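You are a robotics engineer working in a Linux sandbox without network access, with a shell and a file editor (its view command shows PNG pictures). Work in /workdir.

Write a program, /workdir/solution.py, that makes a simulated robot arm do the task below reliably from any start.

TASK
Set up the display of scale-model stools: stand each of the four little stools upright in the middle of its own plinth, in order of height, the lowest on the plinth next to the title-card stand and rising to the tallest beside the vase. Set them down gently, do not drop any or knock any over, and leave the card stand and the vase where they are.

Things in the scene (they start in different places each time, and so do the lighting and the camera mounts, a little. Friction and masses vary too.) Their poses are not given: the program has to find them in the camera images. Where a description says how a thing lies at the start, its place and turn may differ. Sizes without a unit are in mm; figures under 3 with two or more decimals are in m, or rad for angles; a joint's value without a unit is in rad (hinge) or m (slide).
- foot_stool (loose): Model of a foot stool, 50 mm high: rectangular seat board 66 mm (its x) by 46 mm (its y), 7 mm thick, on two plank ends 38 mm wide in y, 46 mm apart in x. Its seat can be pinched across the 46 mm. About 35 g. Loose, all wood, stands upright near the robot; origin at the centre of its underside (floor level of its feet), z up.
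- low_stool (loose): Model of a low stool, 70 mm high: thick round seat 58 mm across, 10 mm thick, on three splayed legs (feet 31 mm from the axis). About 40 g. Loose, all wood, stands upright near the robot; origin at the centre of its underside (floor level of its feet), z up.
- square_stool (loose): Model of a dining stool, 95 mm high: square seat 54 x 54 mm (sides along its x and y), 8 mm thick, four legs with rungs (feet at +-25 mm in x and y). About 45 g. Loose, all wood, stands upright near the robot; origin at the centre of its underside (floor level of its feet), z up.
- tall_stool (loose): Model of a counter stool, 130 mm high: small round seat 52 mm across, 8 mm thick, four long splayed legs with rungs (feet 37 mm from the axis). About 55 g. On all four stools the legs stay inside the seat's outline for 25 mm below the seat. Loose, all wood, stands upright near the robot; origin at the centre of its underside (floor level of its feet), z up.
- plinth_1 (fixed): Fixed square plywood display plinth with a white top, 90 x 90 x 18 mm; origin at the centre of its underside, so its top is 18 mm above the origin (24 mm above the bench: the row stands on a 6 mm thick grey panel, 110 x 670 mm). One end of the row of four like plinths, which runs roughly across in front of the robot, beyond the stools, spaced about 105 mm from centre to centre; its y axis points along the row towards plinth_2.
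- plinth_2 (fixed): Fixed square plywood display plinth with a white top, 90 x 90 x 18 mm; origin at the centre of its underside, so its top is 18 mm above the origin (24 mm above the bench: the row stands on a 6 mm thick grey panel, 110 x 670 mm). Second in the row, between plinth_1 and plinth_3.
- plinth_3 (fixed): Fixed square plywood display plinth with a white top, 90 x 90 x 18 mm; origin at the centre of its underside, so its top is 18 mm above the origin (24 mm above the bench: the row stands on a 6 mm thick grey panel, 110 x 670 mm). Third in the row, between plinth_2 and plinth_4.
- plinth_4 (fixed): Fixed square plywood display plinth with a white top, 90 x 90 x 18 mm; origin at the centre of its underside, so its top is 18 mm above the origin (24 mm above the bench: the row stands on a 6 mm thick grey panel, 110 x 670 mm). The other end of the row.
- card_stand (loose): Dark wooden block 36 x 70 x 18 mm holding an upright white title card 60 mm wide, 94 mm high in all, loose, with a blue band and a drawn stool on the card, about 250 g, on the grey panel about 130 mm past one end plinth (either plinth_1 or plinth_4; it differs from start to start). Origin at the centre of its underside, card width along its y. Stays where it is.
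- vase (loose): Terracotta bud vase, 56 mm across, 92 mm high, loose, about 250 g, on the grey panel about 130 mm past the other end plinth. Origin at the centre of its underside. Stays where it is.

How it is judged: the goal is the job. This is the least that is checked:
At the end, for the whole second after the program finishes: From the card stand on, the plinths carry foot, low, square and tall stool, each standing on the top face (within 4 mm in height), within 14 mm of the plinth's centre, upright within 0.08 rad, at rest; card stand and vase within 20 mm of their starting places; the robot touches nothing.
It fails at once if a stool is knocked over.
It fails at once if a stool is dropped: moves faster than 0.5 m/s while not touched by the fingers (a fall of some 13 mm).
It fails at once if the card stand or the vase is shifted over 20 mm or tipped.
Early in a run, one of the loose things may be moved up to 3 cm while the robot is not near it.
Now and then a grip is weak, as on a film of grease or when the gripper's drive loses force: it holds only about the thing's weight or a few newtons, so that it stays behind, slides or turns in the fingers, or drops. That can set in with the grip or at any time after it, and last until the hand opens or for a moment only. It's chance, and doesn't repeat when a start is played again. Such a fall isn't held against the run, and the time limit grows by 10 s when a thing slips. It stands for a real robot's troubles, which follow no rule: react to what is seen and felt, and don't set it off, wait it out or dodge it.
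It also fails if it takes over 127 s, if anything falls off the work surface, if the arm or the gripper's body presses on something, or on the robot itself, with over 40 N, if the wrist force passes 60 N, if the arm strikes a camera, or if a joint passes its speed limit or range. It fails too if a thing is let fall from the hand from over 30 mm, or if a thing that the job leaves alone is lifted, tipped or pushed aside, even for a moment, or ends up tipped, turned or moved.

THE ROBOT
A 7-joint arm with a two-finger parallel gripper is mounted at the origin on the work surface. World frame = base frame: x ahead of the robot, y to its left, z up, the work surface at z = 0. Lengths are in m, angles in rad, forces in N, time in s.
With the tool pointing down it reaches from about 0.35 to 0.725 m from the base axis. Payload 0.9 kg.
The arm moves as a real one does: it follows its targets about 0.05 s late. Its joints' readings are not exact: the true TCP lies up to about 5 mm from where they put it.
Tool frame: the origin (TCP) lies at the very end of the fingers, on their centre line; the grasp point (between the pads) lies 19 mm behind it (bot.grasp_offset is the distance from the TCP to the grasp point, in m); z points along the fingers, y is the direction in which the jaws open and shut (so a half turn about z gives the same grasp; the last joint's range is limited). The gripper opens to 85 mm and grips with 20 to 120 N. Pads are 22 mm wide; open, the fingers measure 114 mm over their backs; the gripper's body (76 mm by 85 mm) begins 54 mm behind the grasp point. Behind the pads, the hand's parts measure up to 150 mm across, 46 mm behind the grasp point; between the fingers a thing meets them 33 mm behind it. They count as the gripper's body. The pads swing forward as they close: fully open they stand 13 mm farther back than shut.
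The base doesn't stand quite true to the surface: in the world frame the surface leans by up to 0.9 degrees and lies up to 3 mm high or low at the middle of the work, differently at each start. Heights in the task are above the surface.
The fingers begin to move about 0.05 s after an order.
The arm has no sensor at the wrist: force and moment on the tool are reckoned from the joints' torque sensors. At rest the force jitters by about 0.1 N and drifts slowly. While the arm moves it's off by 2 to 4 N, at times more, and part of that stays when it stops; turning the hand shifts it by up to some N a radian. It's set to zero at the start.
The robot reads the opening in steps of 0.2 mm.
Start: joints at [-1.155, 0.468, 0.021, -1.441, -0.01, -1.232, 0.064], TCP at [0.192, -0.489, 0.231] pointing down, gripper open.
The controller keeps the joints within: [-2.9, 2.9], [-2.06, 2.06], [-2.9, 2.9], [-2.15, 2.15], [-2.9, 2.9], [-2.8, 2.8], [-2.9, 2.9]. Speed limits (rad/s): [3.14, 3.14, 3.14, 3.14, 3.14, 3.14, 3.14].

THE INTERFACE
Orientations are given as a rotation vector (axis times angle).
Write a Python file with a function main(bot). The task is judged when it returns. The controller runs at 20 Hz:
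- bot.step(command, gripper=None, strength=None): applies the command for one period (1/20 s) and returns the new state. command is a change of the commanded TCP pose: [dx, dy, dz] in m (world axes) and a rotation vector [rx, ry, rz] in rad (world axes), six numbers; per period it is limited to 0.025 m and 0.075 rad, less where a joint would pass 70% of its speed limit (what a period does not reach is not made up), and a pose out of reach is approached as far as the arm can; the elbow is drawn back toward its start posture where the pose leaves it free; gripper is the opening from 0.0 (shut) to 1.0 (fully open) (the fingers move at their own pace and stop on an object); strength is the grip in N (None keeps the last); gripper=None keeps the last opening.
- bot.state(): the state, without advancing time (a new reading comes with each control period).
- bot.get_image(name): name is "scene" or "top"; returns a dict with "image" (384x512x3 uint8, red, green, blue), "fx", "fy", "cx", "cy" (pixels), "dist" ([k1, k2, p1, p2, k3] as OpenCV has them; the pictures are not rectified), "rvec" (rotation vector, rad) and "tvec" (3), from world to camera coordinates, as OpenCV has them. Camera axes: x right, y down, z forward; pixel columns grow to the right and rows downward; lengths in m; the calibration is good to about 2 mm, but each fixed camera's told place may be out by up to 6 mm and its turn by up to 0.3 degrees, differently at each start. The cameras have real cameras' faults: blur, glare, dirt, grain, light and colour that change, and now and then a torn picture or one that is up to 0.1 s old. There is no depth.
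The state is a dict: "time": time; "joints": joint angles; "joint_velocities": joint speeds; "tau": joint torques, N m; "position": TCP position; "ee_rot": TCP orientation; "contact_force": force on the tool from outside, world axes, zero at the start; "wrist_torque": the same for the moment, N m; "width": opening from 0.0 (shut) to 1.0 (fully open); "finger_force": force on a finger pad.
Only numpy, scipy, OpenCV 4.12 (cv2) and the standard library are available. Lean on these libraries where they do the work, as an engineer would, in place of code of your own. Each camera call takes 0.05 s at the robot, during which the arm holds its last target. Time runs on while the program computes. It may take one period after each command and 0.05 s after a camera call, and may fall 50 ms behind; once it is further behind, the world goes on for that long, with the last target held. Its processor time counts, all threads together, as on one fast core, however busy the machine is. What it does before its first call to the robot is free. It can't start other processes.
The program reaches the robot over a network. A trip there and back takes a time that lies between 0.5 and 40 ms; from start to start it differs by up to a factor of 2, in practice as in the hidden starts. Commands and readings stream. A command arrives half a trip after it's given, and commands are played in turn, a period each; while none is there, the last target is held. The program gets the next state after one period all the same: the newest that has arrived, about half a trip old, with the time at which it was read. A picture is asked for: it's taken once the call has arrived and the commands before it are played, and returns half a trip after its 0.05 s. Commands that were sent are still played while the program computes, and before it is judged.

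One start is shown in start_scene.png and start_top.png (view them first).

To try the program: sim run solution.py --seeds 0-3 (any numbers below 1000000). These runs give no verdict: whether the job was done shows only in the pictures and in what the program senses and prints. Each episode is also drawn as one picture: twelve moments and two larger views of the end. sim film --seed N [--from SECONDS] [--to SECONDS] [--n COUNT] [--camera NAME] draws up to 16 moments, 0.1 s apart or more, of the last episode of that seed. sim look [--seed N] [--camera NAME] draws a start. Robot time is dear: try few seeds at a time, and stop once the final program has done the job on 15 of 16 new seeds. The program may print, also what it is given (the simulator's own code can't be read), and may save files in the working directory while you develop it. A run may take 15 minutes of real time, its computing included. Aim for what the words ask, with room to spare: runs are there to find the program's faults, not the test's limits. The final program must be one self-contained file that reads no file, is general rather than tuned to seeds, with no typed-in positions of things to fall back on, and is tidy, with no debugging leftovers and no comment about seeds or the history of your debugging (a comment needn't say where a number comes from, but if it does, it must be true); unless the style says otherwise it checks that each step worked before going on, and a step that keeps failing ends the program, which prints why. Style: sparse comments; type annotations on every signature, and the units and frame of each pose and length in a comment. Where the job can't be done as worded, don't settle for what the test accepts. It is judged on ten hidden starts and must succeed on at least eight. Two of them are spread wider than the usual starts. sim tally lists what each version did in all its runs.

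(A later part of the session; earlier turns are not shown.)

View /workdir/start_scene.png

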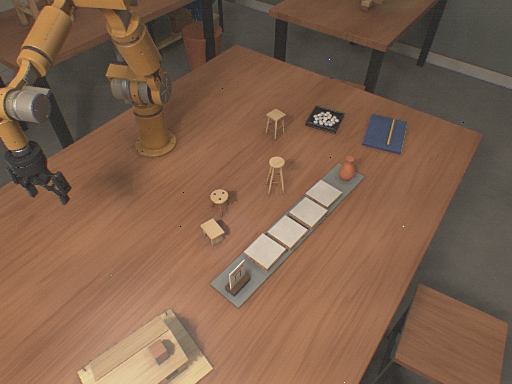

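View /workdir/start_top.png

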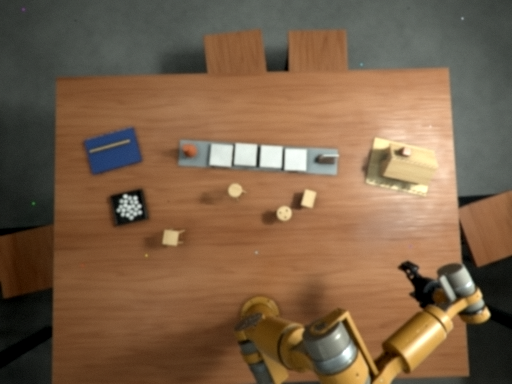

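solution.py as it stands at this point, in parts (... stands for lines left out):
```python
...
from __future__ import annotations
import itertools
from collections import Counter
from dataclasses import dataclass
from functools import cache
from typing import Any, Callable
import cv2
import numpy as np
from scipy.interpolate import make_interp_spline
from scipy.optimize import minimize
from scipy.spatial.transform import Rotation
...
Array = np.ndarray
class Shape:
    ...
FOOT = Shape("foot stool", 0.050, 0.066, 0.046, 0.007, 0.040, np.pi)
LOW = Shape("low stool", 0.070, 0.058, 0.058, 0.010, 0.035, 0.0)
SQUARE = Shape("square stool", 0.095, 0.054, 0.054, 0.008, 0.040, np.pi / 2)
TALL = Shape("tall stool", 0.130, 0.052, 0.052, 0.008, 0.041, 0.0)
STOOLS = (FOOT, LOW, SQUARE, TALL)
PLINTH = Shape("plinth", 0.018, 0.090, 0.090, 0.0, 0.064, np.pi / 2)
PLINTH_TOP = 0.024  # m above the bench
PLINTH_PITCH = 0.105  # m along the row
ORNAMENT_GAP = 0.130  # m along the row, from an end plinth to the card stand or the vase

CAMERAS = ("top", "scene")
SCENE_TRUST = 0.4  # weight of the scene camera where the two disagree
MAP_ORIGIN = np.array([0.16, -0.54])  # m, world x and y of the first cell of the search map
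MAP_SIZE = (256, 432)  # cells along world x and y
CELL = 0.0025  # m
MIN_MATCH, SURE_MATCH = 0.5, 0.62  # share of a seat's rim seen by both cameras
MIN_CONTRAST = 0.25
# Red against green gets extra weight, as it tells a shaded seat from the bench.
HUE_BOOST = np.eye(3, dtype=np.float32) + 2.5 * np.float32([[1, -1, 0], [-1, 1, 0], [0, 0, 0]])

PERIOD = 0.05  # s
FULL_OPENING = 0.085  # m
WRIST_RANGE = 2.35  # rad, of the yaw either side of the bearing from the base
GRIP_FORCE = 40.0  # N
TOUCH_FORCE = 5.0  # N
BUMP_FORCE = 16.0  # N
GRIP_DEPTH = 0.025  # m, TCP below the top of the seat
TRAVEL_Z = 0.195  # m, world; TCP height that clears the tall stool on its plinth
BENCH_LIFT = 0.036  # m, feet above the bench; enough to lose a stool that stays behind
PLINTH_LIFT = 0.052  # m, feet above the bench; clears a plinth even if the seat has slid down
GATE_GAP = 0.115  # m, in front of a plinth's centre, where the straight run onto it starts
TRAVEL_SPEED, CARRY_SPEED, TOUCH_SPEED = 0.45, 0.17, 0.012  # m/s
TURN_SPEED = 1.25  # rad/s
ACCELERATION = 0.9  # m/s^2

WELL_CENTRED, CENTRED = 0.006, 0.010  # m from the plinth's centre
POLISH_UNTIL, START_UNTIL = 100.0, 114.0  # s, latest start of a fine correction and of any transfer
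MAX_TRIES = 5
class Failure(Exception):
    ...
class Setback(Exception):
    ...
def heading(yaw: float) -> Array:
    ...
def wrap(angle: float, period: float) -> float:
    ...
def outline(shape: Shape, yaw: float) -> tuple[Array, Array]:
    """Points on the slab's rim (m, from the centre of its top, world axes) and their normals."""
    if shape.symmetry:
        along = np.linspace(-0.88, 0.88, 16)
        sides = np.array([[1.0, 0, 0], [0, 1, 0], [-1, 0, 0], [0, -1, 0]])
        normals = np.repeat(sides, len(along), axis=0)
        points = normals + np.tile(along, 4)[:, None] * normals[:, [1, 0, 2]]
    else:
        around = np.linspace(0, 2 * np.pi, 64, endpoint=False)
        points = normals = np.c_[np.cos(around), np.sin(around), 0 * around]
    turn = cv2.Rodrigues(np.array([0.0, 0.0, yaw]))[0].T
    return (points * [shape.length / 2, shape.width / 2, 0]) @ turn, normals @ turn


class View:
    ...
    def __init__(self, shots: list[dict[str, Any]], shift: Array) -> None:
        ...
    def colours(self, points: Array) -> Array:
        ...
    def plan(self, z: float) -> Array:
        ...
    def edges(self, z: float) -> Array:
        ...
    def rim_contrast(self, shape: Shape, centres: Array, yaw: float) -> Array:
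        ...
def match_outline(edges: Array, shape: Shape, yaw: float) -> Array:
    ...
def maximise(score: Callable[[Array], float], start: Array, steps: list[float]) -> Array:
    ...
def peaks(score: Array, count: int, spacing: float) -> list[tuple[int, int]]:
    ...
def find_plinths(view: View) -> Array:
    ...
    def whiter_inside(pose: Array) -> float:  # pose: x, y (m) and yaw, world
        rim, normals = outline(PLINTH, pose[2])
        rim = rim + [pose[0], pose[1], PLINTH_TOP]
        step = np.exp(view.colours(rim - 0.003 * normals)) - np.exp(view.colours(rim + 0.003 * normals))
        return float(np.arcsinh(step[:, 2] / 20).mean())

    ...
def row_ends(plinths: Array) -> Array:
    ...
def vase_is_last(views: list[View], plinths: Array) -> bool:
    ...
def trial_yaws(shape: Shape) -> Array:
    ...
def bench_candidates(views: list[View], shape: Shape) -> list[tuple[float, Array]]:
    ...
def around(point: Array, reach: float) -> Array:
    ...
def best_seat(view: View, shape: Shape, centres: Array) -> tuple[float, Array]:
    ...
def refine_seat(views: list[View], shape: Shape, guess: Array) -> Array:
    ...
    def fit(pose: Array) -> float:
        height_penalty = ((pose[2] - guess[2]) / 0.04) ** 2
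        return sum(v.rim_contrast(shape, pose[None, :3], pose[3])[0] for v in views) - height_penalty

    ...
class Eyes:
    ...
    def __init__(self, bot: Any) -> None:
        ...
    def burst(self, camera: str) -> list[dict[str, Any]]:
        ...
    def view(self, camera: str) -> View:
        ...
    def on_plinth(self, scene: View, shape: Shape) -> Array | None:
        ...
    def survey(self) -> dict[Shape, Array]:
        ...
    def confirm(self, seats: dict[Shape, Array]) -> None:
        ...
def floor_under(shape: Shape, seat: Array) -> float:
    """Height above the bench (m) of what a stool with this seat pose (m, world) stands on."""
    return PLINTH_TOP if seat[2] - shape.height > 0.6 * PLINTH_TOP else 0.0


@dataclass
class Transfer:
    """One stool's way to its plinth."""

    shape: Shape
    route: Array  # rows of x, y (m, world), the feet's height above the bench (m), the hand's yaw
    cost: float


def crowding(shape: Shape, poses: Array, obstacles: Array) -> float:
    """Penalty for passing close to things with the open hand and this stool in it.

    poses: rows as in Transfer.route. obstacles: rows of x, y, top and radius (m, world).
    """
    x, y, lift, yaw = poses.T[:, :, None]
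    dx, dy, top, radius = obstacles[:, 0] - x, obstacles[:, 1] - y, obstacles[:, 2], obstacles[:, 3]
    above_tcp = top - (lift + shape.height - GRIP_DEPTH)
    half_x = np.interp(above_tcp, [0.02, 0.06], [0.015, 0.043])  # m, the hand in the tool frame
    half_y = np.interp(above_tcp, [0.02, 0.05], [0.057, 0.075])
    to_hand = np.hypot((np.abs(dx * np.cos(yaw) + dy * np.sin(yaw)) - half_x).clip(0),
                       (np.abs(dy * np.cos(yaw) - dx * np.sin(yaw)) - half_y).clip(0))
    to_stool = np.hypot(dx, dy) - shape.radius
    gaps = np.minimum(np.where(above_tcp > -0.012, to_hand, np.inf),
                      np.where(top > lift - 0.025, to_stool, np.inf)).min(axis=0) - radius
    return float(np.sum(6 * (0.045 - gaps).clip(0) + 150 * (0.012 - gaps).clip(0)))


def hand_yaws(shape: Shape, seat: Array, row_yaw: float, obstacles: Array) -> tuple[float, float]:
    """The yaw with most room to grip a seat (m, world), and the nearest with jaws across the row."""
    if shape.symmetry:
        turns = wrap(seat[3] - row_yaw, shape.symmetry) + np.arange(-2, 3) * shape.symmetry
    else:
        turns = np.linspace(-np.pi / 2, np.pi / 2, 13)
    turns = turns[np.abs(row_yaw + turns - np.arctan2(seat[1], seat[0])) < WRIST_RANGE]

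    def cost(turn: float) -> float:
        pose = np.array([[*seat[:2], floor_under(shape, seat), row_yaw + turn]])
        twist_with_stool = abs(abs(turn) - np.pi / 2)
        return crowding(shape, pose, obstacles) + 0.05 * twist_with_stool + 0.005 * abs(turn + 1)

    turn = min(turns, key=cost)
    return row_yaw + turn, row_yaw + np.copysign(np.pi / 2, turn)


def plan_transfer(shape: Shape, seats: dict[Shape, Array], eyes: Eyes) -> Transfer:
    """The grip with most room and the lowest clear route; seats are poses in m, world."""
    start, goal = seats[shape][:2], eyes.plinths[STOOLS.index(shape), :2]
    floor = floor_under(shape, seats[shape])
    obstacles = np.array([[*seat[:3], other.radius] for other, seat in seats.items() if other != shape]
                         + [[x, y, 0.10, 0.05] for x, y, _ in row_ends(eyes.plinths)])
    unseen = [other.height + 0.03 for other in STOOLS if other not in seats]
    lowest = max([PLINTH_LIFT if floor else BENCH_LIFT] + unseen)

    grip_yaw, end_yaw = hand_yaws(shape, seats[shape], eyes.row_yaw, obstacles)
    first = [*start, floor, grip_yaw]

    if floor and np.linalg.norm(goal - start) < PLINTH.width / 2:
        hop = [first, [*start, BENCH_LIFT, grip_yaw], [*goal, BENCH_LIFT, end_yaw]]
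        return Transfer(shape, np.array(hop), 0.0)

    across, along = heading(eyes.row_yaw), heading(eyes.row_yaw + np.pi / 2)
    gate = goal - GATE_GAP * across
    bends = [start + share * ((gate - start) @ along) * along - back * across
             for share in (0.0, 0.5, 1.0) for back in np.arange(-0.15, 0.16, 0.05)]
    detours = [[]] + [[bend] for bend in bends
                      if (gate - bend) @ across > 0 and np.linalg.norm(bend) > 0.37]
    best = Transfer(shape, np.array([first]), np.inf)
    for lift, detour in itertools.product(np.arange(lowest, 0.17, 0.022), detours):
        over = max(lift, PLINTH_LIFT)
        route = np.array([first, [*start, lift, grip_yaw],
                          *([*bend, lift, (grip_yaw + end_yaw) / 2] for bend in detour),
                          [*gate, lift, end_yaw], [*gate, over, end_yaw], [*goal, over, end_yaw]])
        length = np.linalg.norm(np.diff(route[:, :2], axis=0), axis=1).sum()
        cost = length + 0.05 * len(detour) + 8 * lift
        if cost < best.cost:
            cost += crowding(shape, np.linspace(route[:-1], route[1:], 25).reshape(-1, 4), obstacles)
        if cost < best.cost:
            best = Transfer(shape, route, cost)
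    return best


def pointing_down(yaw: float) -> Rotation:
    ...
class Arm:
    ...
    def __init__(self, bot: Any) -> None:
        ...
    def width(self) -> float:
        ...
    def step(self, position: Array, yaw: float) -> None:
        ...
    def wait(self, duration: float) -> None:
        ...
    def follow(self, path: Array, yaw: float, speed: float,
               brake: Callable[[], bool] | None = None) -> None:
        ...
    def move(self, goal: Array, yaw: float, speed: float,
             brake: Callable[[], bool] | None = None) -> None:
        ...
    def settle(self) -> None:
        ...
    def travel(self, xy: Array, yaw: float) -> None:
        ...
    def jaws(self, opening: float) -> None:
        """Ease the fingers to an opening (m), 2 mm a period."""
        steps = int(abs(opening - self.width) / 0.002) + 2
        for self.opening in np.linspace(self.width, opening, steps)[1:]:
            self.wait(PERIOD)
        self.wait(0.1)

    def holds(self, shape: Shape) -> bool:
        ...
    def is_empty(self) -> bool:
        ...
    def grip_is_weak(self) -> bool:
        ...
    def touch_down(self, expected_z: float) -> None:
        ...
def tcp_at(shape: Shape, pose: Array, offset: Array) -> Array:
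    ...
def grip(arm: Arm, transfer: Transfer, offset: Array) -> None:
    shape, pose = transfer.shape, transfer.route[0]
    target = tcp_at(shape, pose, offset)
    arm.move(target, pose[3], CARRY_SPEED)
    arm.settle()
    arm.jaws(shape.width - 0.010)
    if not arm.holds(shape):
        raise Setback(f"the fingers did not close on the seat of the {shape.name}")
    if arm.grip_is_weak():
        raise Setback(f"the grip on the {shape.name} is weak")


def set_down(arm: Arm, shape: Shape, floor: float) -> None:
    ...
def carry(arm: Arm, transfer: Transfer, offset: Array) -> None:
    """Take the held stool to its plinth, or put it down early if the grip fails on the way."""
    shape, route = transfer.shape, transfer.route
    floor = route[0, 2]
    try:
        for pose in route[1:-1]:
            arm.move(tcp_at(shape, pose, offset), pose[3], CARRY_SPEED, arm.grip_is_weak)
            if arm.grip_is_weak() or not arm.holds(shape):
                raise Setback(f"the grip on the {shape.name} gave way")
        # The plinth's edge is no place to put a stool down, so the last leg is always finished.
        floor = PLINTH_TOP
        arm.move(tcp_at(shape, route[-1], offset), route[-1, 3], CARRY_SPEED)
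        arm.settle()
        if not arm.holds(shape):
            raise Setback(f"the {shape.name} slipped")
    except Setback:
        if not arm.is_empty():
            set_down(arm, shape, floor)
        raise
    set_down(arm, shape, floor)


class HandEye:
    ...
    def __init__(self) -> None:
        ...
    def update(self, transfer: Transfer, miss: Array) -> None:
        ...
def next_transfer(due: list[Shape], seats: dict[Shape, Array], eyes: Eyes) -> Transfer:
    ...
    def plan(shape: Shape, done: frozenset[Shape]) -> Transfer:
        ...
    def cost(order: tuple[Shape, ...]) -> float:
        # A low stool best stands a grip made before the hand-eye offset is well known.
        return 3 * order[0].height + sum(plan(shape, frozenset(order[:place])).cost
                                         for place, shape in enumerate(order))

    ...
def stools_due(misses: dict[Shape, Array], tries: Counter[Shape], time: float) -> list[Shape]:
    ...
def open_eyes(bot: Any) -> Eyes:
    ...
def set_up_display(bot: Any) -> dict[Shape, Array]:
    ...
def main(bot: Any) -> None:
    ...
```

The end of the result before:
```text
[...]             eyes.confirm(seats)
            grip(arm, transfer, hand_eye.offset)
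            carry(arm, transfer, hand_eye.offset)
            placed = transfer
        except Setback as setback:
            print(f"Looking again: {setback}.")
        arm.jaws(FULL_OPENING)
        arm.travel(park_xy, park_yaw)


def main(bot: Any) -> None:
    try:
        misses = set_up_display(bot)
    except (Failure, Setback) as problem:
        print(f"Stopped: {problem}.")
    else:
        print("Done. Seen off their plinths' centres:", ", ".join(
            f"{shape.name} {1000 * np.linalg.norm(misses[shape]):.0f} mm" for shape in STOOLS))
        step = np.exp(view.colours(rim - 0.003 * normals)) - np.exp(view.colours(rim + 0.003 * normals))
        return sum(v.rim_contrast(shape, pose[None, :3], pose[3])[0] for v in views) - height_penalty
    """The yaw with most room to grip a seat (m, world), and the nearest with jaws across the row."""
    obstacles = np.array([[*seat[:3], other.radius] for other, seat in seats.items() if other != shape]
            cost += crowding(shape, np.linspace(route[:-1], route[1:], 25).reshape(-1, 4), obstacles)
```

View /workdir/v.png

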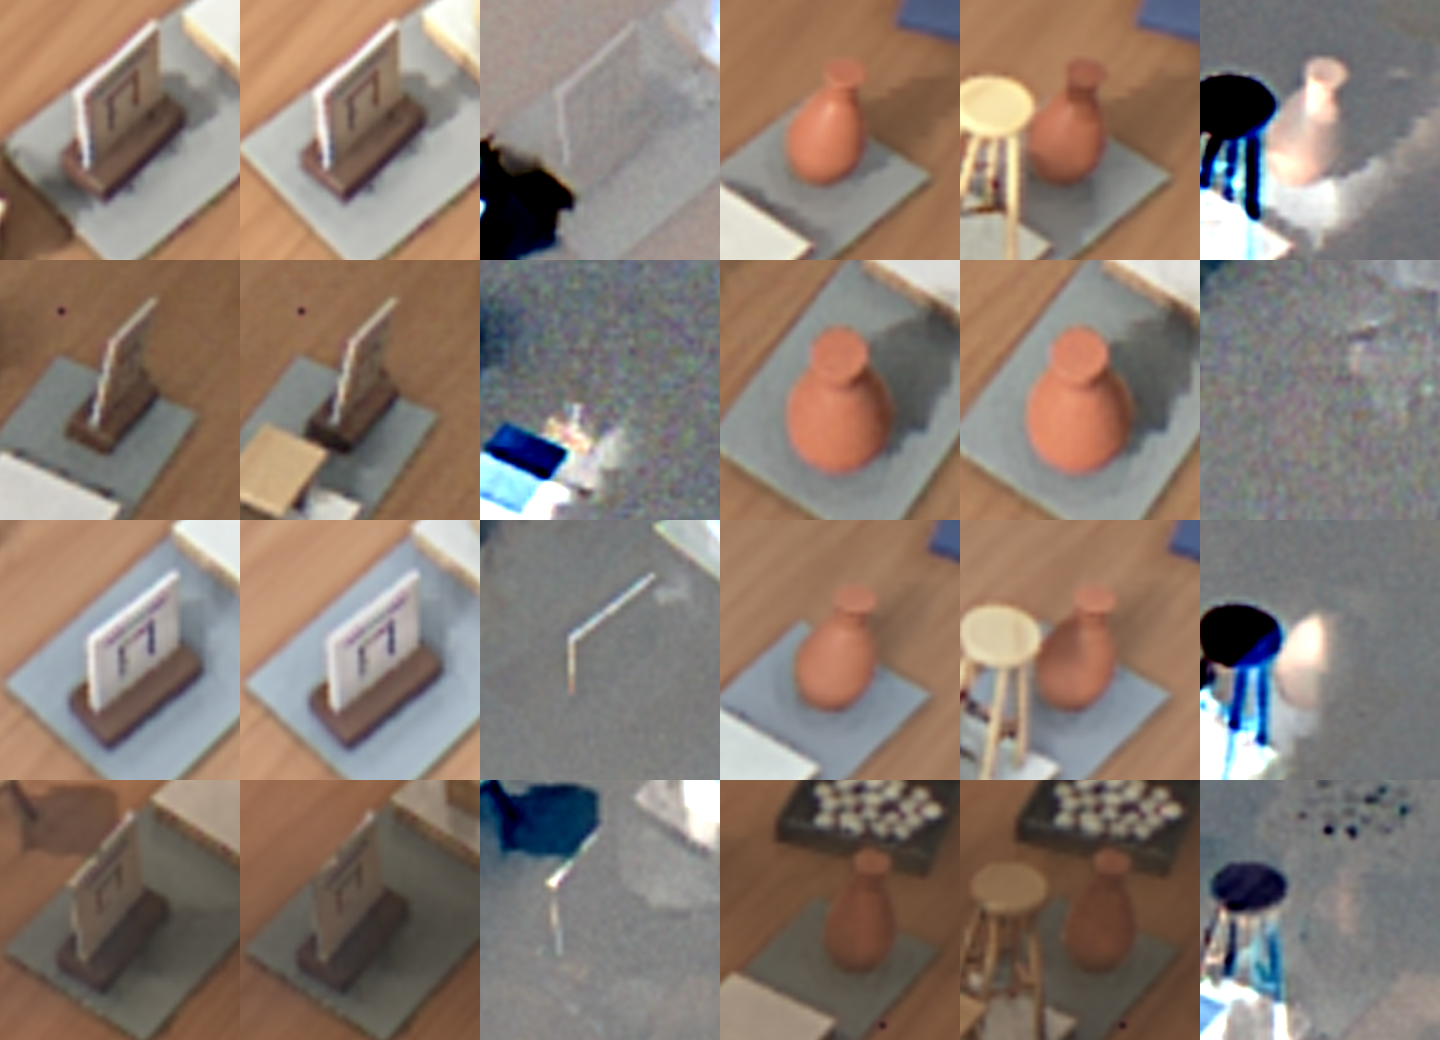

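```bash
cd /workdir; python3 - <<'E'
s=open('solution.py').read()
def rep(a,b):
    global s
    assert s.count(a)==1,a
    s=s.replace(a,b)
rep('''        step = np.exp(view.colours(rim - 0.003 * normals)) - np.exp(view.colours(rim + 0.003 * normals))
        return float(np.arcsinh(step[:, 2] / 20).mean())''','''        inside, outside = np.exp(view.colours(rim + [-0.003 * normals, 0.003 * normals]))[..., 2]
        return float(np.arcsinh((inside - outside) / 20).mean())''')
rep('''        height_penalty = ((pose[2] - guess[2]) / 0.04) ** 2
        return sum(v.rim_contrast(shape, pose[None, :3], pose[3])[0] for v in views) - height_penalty''','''        contrast = sum(view.rim_contrast(shape, pose[None, :3], pose[3])[0] for view in views)
        return contrast - ((pose[2] - guess[2]) / 0.04) ** 2''')
rep('"""The yaw with most room to grip a seat (m, world), and the nearest with jaws across the row."""','"""The roomiest yaw to grip a seat (m, world), and the nearest with jaws across the row."""')
rep('''    obstacles = np.array([[*seat[:3], other.radius] for other, seat in seats.items() if other != shape]
                         + [[x, y, 0.10, 0.05] for x, y, _ in row_ends(eyes.plinths)])''','''    others = [[*seat[:3], other.radius] for other, seat in seats.items() if other != shape]
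    ornaments = [[x, y, ORNAMENT_TOP, ORNAMENT_RADIUS] for x, y, _ in row_ends(eyes.plinths)]
    obstacles = np.array(others + ornaments)''')
rep("the card stand or the vase\n\n","the card stand or the vase\nORNAMENT_TOP, ORNAMENT_RADIUS = 0.100, 0.050  # m, the column above the bench kept free for either\n\n")
rep('''            cost += crowding(shape, np.linspace(route[:-1], route[1:], 25).reshape(-1, 4), obstacles)''','''            poses = np.linspace(route[:-1], route[1:], 25).reshape(-1, 4)
            cost += crowding(shape, poses, obstacles)''')
rep('''        around = np.linspace(0, 2 * np.pi, 64, endpoint=False)
        points = normals = np.c_[np.cos(around), np.sin(around), 0 * around]''','''        angles = np.linspace(0, 2 * np.pi, 64, endpoint=False)
        points = normals = np.c_[np.cos(angles), np.sin(angles), np.zeros(64)]''')
rep("MIN_CONTRAST = 0.25\n","MIN_CONTRAST = 0.25  # of a seat's rim in the scene camera, out of 1\n")
rep("enough to lose a stool that stays behind","a stool that stays behind leaves the fingers")
rep("    cost: float\n","    obstacles: Array  # rows of x, y, top and radius (m, world)\n    cost: float\n")
rep('''def crowding(shape: Shape, poses: Array, obstacles: Array) -> float:
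    """Penalty for passing close to things with the open hand and this stool in it.

    poses: rows as in Transfer.route. obstacles: rows of x, y, top and radius (m, world).
    """''','''def clearances(shape: Shape, poses: Array, obstacles: Array) -> Array:
    """Least gap (m) from the hand and its stool to each obstacle; rows are as in Transfer."""''')
rep('''    gaps = np.minimum(np.where(above_tcp > -0.012, to_hand, np.inf),
                      np.where(top > lift - 0.025, to_stool, np.inf)).min(axis=0) - radius
''','''    return np.minimum(np.where(above_tcp > -0.012, to_hand, np.inf),
                      np.where(top > lift - 0.025, to_stool, np.inf)).min(axis=0) - radius


def crowding(shape: Shape, poses: Array, obstacles: Array) -> float:
    """Penalty for passing close to things; rows are as in Transfer."""
    gaps = clearances(shape, poses, obstacles)
''')
rep("np.array(hop), 0.0","np.array(hop), obstacles, 0.0");rep("np.array([first]), np.inf","np.array([first]), obstacles, np.inf");rep("Transfer(shape, route, cost)","Transfer(shape, route, obstacles, cost)")
rep('''    floor = route[0, 2]
    try:
        for pose in route[1:-1]:
            arm.move(tcp_at(shape, pose, offset), pose[3], CARRY_SPEED, arm.grip_is_weak)
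            if arm.grip_is_weak() or not arm.holds(shape):
''','''    floor = route[0, 2]  # m above the bench

    def must_stop() -> bool:
        if arm.holds(shape) and not arm.grip_is_weak():
            return False
        xy = arm.position[:2] - offset  # m, world
        gaps = clearances(shape, np.array([[*xy, floor, arm.yaw]]), transfer.obstacles)
        free_below = gaps.min() > 0 or np.linalg.norm(xy - route[0, :2]) < 0.003
        return bool(free_below or arm.is_empty())

    try:
        for pose in route[1:-1]:
            arm.move(tcp_at(shape, pose, offset), pose[3], CARRY_SPEED, must_stop)
            if must_stop():
''')
rep('''    shape, pose = transfer.shape, transfer.route[0]
    target = tcp_at(shape, pose, offset)
    arm.move(target,''','''    """Come down over the seat and pinch it; offset is HandEye.offset (m, world)."""
    shape, pose = transfer.shape, transfer.route[0]
    arm.move(tcp_at(shape, pose, offset),''')
rep('''        for self.opening in np.linspace(self.width, opening, steps)[1:]:
''','''        for target in np.linspace(self.width, opening, steps)[1:]:
            self.opening = target
''')
rep("# A low stool best stands a grip made before the hand-eye offset is well known.","# Lower stools go first where possible: they tip less under an off-centre grip.")
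open('solution.py','w').write(s)
E
awk 'length>100' solution.py; python3 -m pyflakes solution.py 2>&1 | head
cat solution.py > dev.py; cat >> dev.py <<'E'
def main(bot):
    arm,e=Arm(bot),open_eyes(bot);f=lambda:print({s.name:p.round(3) for s,p in e.survey().items()},arm.state['joints'].round(2))
    f();arm.travel(arm.position[:2]*[1,-1],-arm.yaw);f()
E
sim run dev.py --seeds 137; sim run solution.py --seeds 2000-2007 | tee f1.txt
```

```text
seed 137: ran (8.27 s, 1.02 s of it while the program computed)
  peaks (forces smoothed over 0.04 s; joint_speed as a share of its limit): {'wrist_N': 0.92, 'joint_speed': 0.23}
  printed:
    {'low stool': array([ 0.39 , -0.203,  0.071, -0.088]), 'foot stool': array([0.397, 0.164, 0.049, 0.669]), 'tall stool': array([ 0.342, -0.385,  0.13 ,  0.063]), 'square stool': array([0.325, 0.322, 0.091, 0.567])} [-1.15  0.47  0.02 -1.44 -0.01 -1.23  0.06]
    {'low stool': array([ 0.362, -0.209,  0.071,  0.027]), 'tall stool': array([ 0.341, -0.383,  0.128,  0.061]), 'square stool': array([0.325, 0.32 , 0.093, 0.571]), 'foot stool': array([0.398, 0.163, 0.05 , 0.671])} [ 0.98  0.45  0.39 -1.59 -0.19 -1.14  0.22]
seed 137 drawn, picture: /workdir/pics/film_65_137.png
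1 run
seed 2000: ran (72.33 s, 2.26 s of it while the program computed)
  peaks (forces smoothed over 0.04 s; joint_speed as a share of its limit): {'wrist_N': 5.77, 'joint_speed': 0.36}
  printed:
    Done. Seen off their plinths' centres: foot stool 4 mm, low stool 4 mm, square stool 1 mm, tall stool 2 mm
seed 2001: ran (83.88 s, 2.52 s of it while the program computed)
  peaks (forces smoothed over 0.04 s; joint_speed as a share of its limit): {'wrist_N': 6.96, 'joint_speed': 0.33}
  printed:
    Looking again: the low stool seems to have moved.
    Done. Seen off their plinths' centres: foot stool 2 mm, low stool 4 mm, square stool 3 mm, tall stool 2 mm
seed 2002: ran (90.57 s, 2.75 s of it while the program computed)
  peaks (forces smoothed over 0.04 s; joint_speed as a share of its limit): {'wrist_N': 8.2, 'joint_speed': 0.48}
  printed:
    Looking again: the foot stool seems to have moved.
    Looking again: the grip on the square stool gave way.
    Done. Seen off their plinths' centres: foot stool 1 mm, low stool 3 mm, square stool 3 mm, tall stool 2 mm
seed 2003: ran (81.17 s, 2.57 s of it while the program computed)
  peaks (forces smoothed over 0.04 s; joint_speed as a share of its limit): {'wrist_N': 8.59, 'joint_speed': 0.39}
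  printed:
    Looking again: the low stool seems to have moved.
    Done. Seen off their plinths' centres: foot stool 6 mm, low stool 3 mm, square stool 3 mm, tall stool 2 mm
seed 2004: ran (85.06 s, 2.66 s of it while the program computed)
  peaks (forces smoothed over 0.04 s; joint_speed as a share of its limit): {'wrist_N': 7.05, 'joint_speed': 0.57}
  printed:
    Looking again: the square stool seems to have moved.
    Done. Seen off their plinths' centres: foot stool 3 mm, low stool 4 mm, square stool 5 mm, tall stool 5 mm
seed 2005: ran (79.35 s, 2.41 s of it while the program computed)
  peaks (forces smoothed over 0.04 s; joint_speed as a share of its limit): {'wrist_N': 7.85, 'joint_speed': 0.39}
  printed:
    Looking again: the square stool seems to have moved.
    Done. Seen off their plinths' centres: foot stool 2 mm, low stool 2 mm, square stool 2 mm, tall stool 3 mm
seed 2006: ran (79.73 s, 2.58 s of it while the program computed)
  peaks (forces smoothed over 0.04 s; joint_speed as a share of its limit): {'wrist_N': 12.66, 'joint_speed': 0.36}
  printed:
    Looking again: the foot stool seems to have moved.
    Done. Seen off their plinths' centres: foot stool 2 mm, low stool 2 mm, square stool 5 mm, tall stool 4 mm
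seed 2007: ran (92.44 s, 2.88 s of it while the program computed)
  peaks (forces smoothed over 0.04 s; joint_speed as a share of its limit): {'wrist_N': 12.6, 'joint_speed': 0.35}
  printed:
    Looking again: the foot stool seems to have moved.
    Looking again: the grip on the tall stool gave way.
    Done. Seen off their plinths' centres: foot stool 5 mm, low stool 2 mm, square stool 4 mm, tall stool 3 mm
seed 2000 drawn, picture: /workdir/pics/film_73_2000.png
seed 2001 drawn, picture: /workdir/pics/film_73_2001.png
seed 2002 drawn, picture: /workdir/pics/film_73_2002.png
seed 2003 drawn, picture: /workdir/pics/film_73_2003.png
seed 2004 drawn, picture: /workdir/pics/film_73_2004.png
seed 2005 drawn, picture: /workdir/pics/film_73_2005.png
seed 2006 drawn, picture: /workdir/pics/film_73_2006.png
seed 2007 drawn, picture: /workdir/pics/film_73_2007.png
8 run
```

```bash
cd /workdir; sim run solution.py --seeds 2008-2015 | tee f2.txt; python3 - <<'E'
import cv2,glob,numpy as np
T=[]
for s in range(2000,2016):
    im=cv2.imread(glob.glob(f'pics/film_*_{s}.png')[0])[790:1060,800:1090]
    im=cv2.resize(im,None,fx=1.4,fy=1.4,interpolation=cv2.INTER_CUBIC);cv2.putText(im,str(s),(5,25),0,.8,(0,255,255),2);T.append(im)
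cv2.imwrite('v.png',np.vstack([np.hstack(T[i:i+4]) for i in range(0,16,4)]))
E
sim tally
```

View /workdir/v.png

```text
seed 2008: ran (77.1 s, 2.57 s of it while the program computed)
  peaks (forces smoothed over 0.04 s; joint_speed as a share of its limit): {'wrist_N': 9.94, 'joint_speed': 0.46}
  printed:
    Looking again: the tall stool seems to have moved.
    Done. Seen off their plinths' centres: foot stool 3 mm, low stool 2 mm, square stool 3 mm, tall stool 4 mm
seed 2009: ran (94.01 s, 2.88 s of it while the program computed)
  peaks (forces smoothed over 0.04 s; joint_speed as a share of its limit): {'wrist_N': 9.26, 'joint_speed': 0.36}
  printed:
    Looking again: the tall stool seems to have moved.
    Done. Seen off their plinths' centres: foot stool 1 mm, low stool 3 mm, square stool 4 mm, tall stool 3 mm
seed 2010: ran (108.07 s, 3.12 s of it while the program computed)
  peaks (forces smoothed over 0.04 s; joint_speed as a share of its limit): {'wrist_N': 12.38, 'joint_speed': 0.42}
  printed:
    Looking again: the tall stool seems to have moved.
    Looking again: the grip on the foot stool is weak.
    Done. Seen off their plinths' centres: foot stool 2 mm, low stool 2 mm, square stool 1 mm, tall stool 4 mm
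seed 2011: ran (91.33 s, 2.91 s of it while the program computed)
  peaks (forces smoothed over 0.04 s; joint_speed as a share of its limit): {'wrist_N': 11.58, 'joint_speed': 0.39}
  printed:
    Looking again: the low stool seems to have moved.
    Looking again: the grip on the low stool gave way.
    Done. Seen off their plinths' centres: foot stool 4 mm, low stool 1 mm, square stool 2 mm, tall stool 1 mm
seed 2012: ran (81.2 s, 2.64 s of it while the program computed)
  peaks (forces smoothed over 0.04 s; joint_speed as a share of its limit): {'wrist_N': 9.05, 'joint_speed': 0.36}
  printed:
    Looking again: the foot stool seems to have moved.
    Done. Seen off their plinths' centres: foot stool 3 mm, low stool 3 mm, square stool 3 mm, tall stool 4 mm
seed 2013: ran (85.99 s, 2.57 s of it while the program computed)
  peaks (forces smoothed over 0.04 s; joint_speed as a share of its limit): {'wrist_N': 11.1, 'joint_speed': 0.47}
  printed:
    Looking again: the low stool seems to have moved.
    Done. Seen off their plinths' centres: foot stool 2 mm, low stool 4 mm, square stool 1 mm, tall stool 4 mm
seed 2014: ran (105.66 s, 3.04 s of it while the program computed)
  peaks (forces smoothed over 0.04 s; joint_speed as a share of its limit): {'wrist_N': 8.48, 'joint_speed': 0.36}
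  printed:
    Looking again: the tall stool seems to have moved.
    Looking again: the grip on the tall stool is weak.
    Done. Seen off their plinths' centres: foot stool 3 mm, low stool 2 mm, square stool 1 mm, tall stool 2 mm
seed 2015: ran (75.32 s, 2.48 s of it while the program computed)
  peaks (forces smoothed over 0.04 s; joint_speed as a share of its limit): {'wrist_N': 8.56, 'joint_speed': 0.34}
  printed:
    Looking again: the low stool seems to have moved.
    Done. Seen off their plinths' centres: foot stool 4 mm, low stool 1 mm, square stool 0 mm, tall stool 3 mm
seed 2008 drawn, picture: /workdir/pics/film_81_2008.png
seed 2009 drawn, picture: /workdir/pics/film_81_2009.png
seed 2010 drawn, picture: /workdir/pics/film_81_2010.png
seed 2011 drawn, picture: /workdir/pics/film_81_2011.png
seed 2012 drawn, picture: /workdir/pics/film_81_2012.png
seed 2013 drawn, picture: /workdir/pics/film_81_2013.png
seed 2014 drawn, picture: /workdir/pics/film_81_2014.png
seed 2015 drawn, picture: /workdir/pics/film_81_2015.png
8 run
version 1, cap.py: 8 runs, on seeds 0-7; peak wrist force 0 N, highest fall 0 mm, largest shift of a thing to be left alone 0 mm
version 2, dev.py: 2 runs, on seeds 2-3; peak wrist force 61 N, highest fall 0 mm, largest shift of a thing to be left alone 0 mm
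version 3, dev.py: 4 runs, on seeds 0-3; peak wrist force 10 N, highest fall 0 mm, largest shift of a thing to be left alone 0 mm
version 4, dev.py: 6 runs, on seeds 4-9; peak wrist force 10 N, highest fall 0 mm, largest shift of a thing to be left alone 0 mm
version 5, cap.py: 40 runs, on seeds 100-139; peak wrist force 0 N, highest fall 0 mm, largest shift of a thing to be left alone 0 mm
version 6, dev.py: 4 runs, on seeds 101,103,117,137; peak wrist force 14 N, highest fall 0 mm, largest shift of a thing to be left alone 0 mm
version 7, dev.py: 1 runs, on seeds 137; peak wrist force 1 N, highest fall 0 mm, largest shift of a thing to be left alone 0 mm
version 8, solution.py as it stands: 16 runs, on seeds 2000-2015; peak wrist force 13 N, highest fall 0 mm, largest shift of a thing to be left alone 0 mm
```

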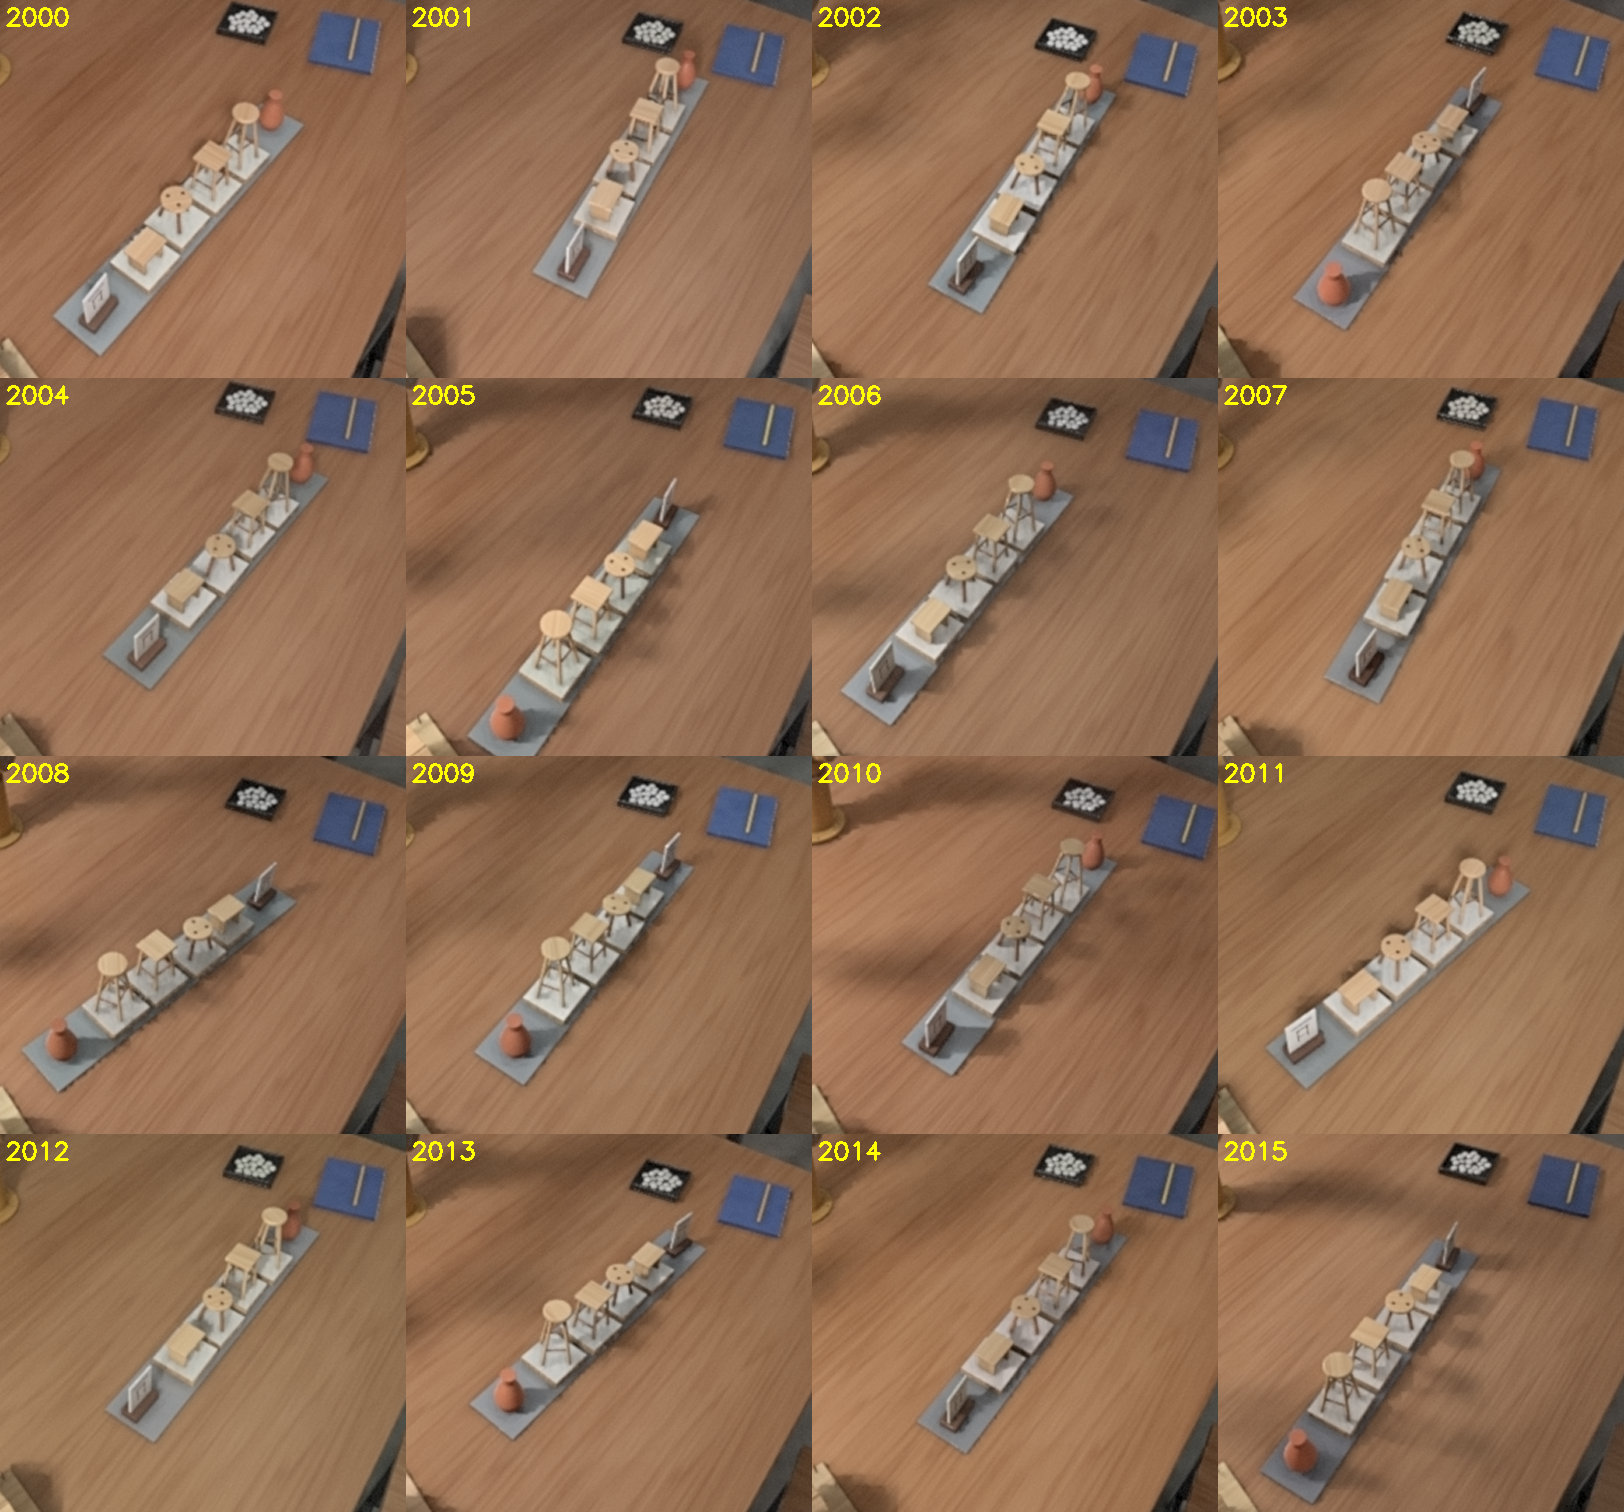

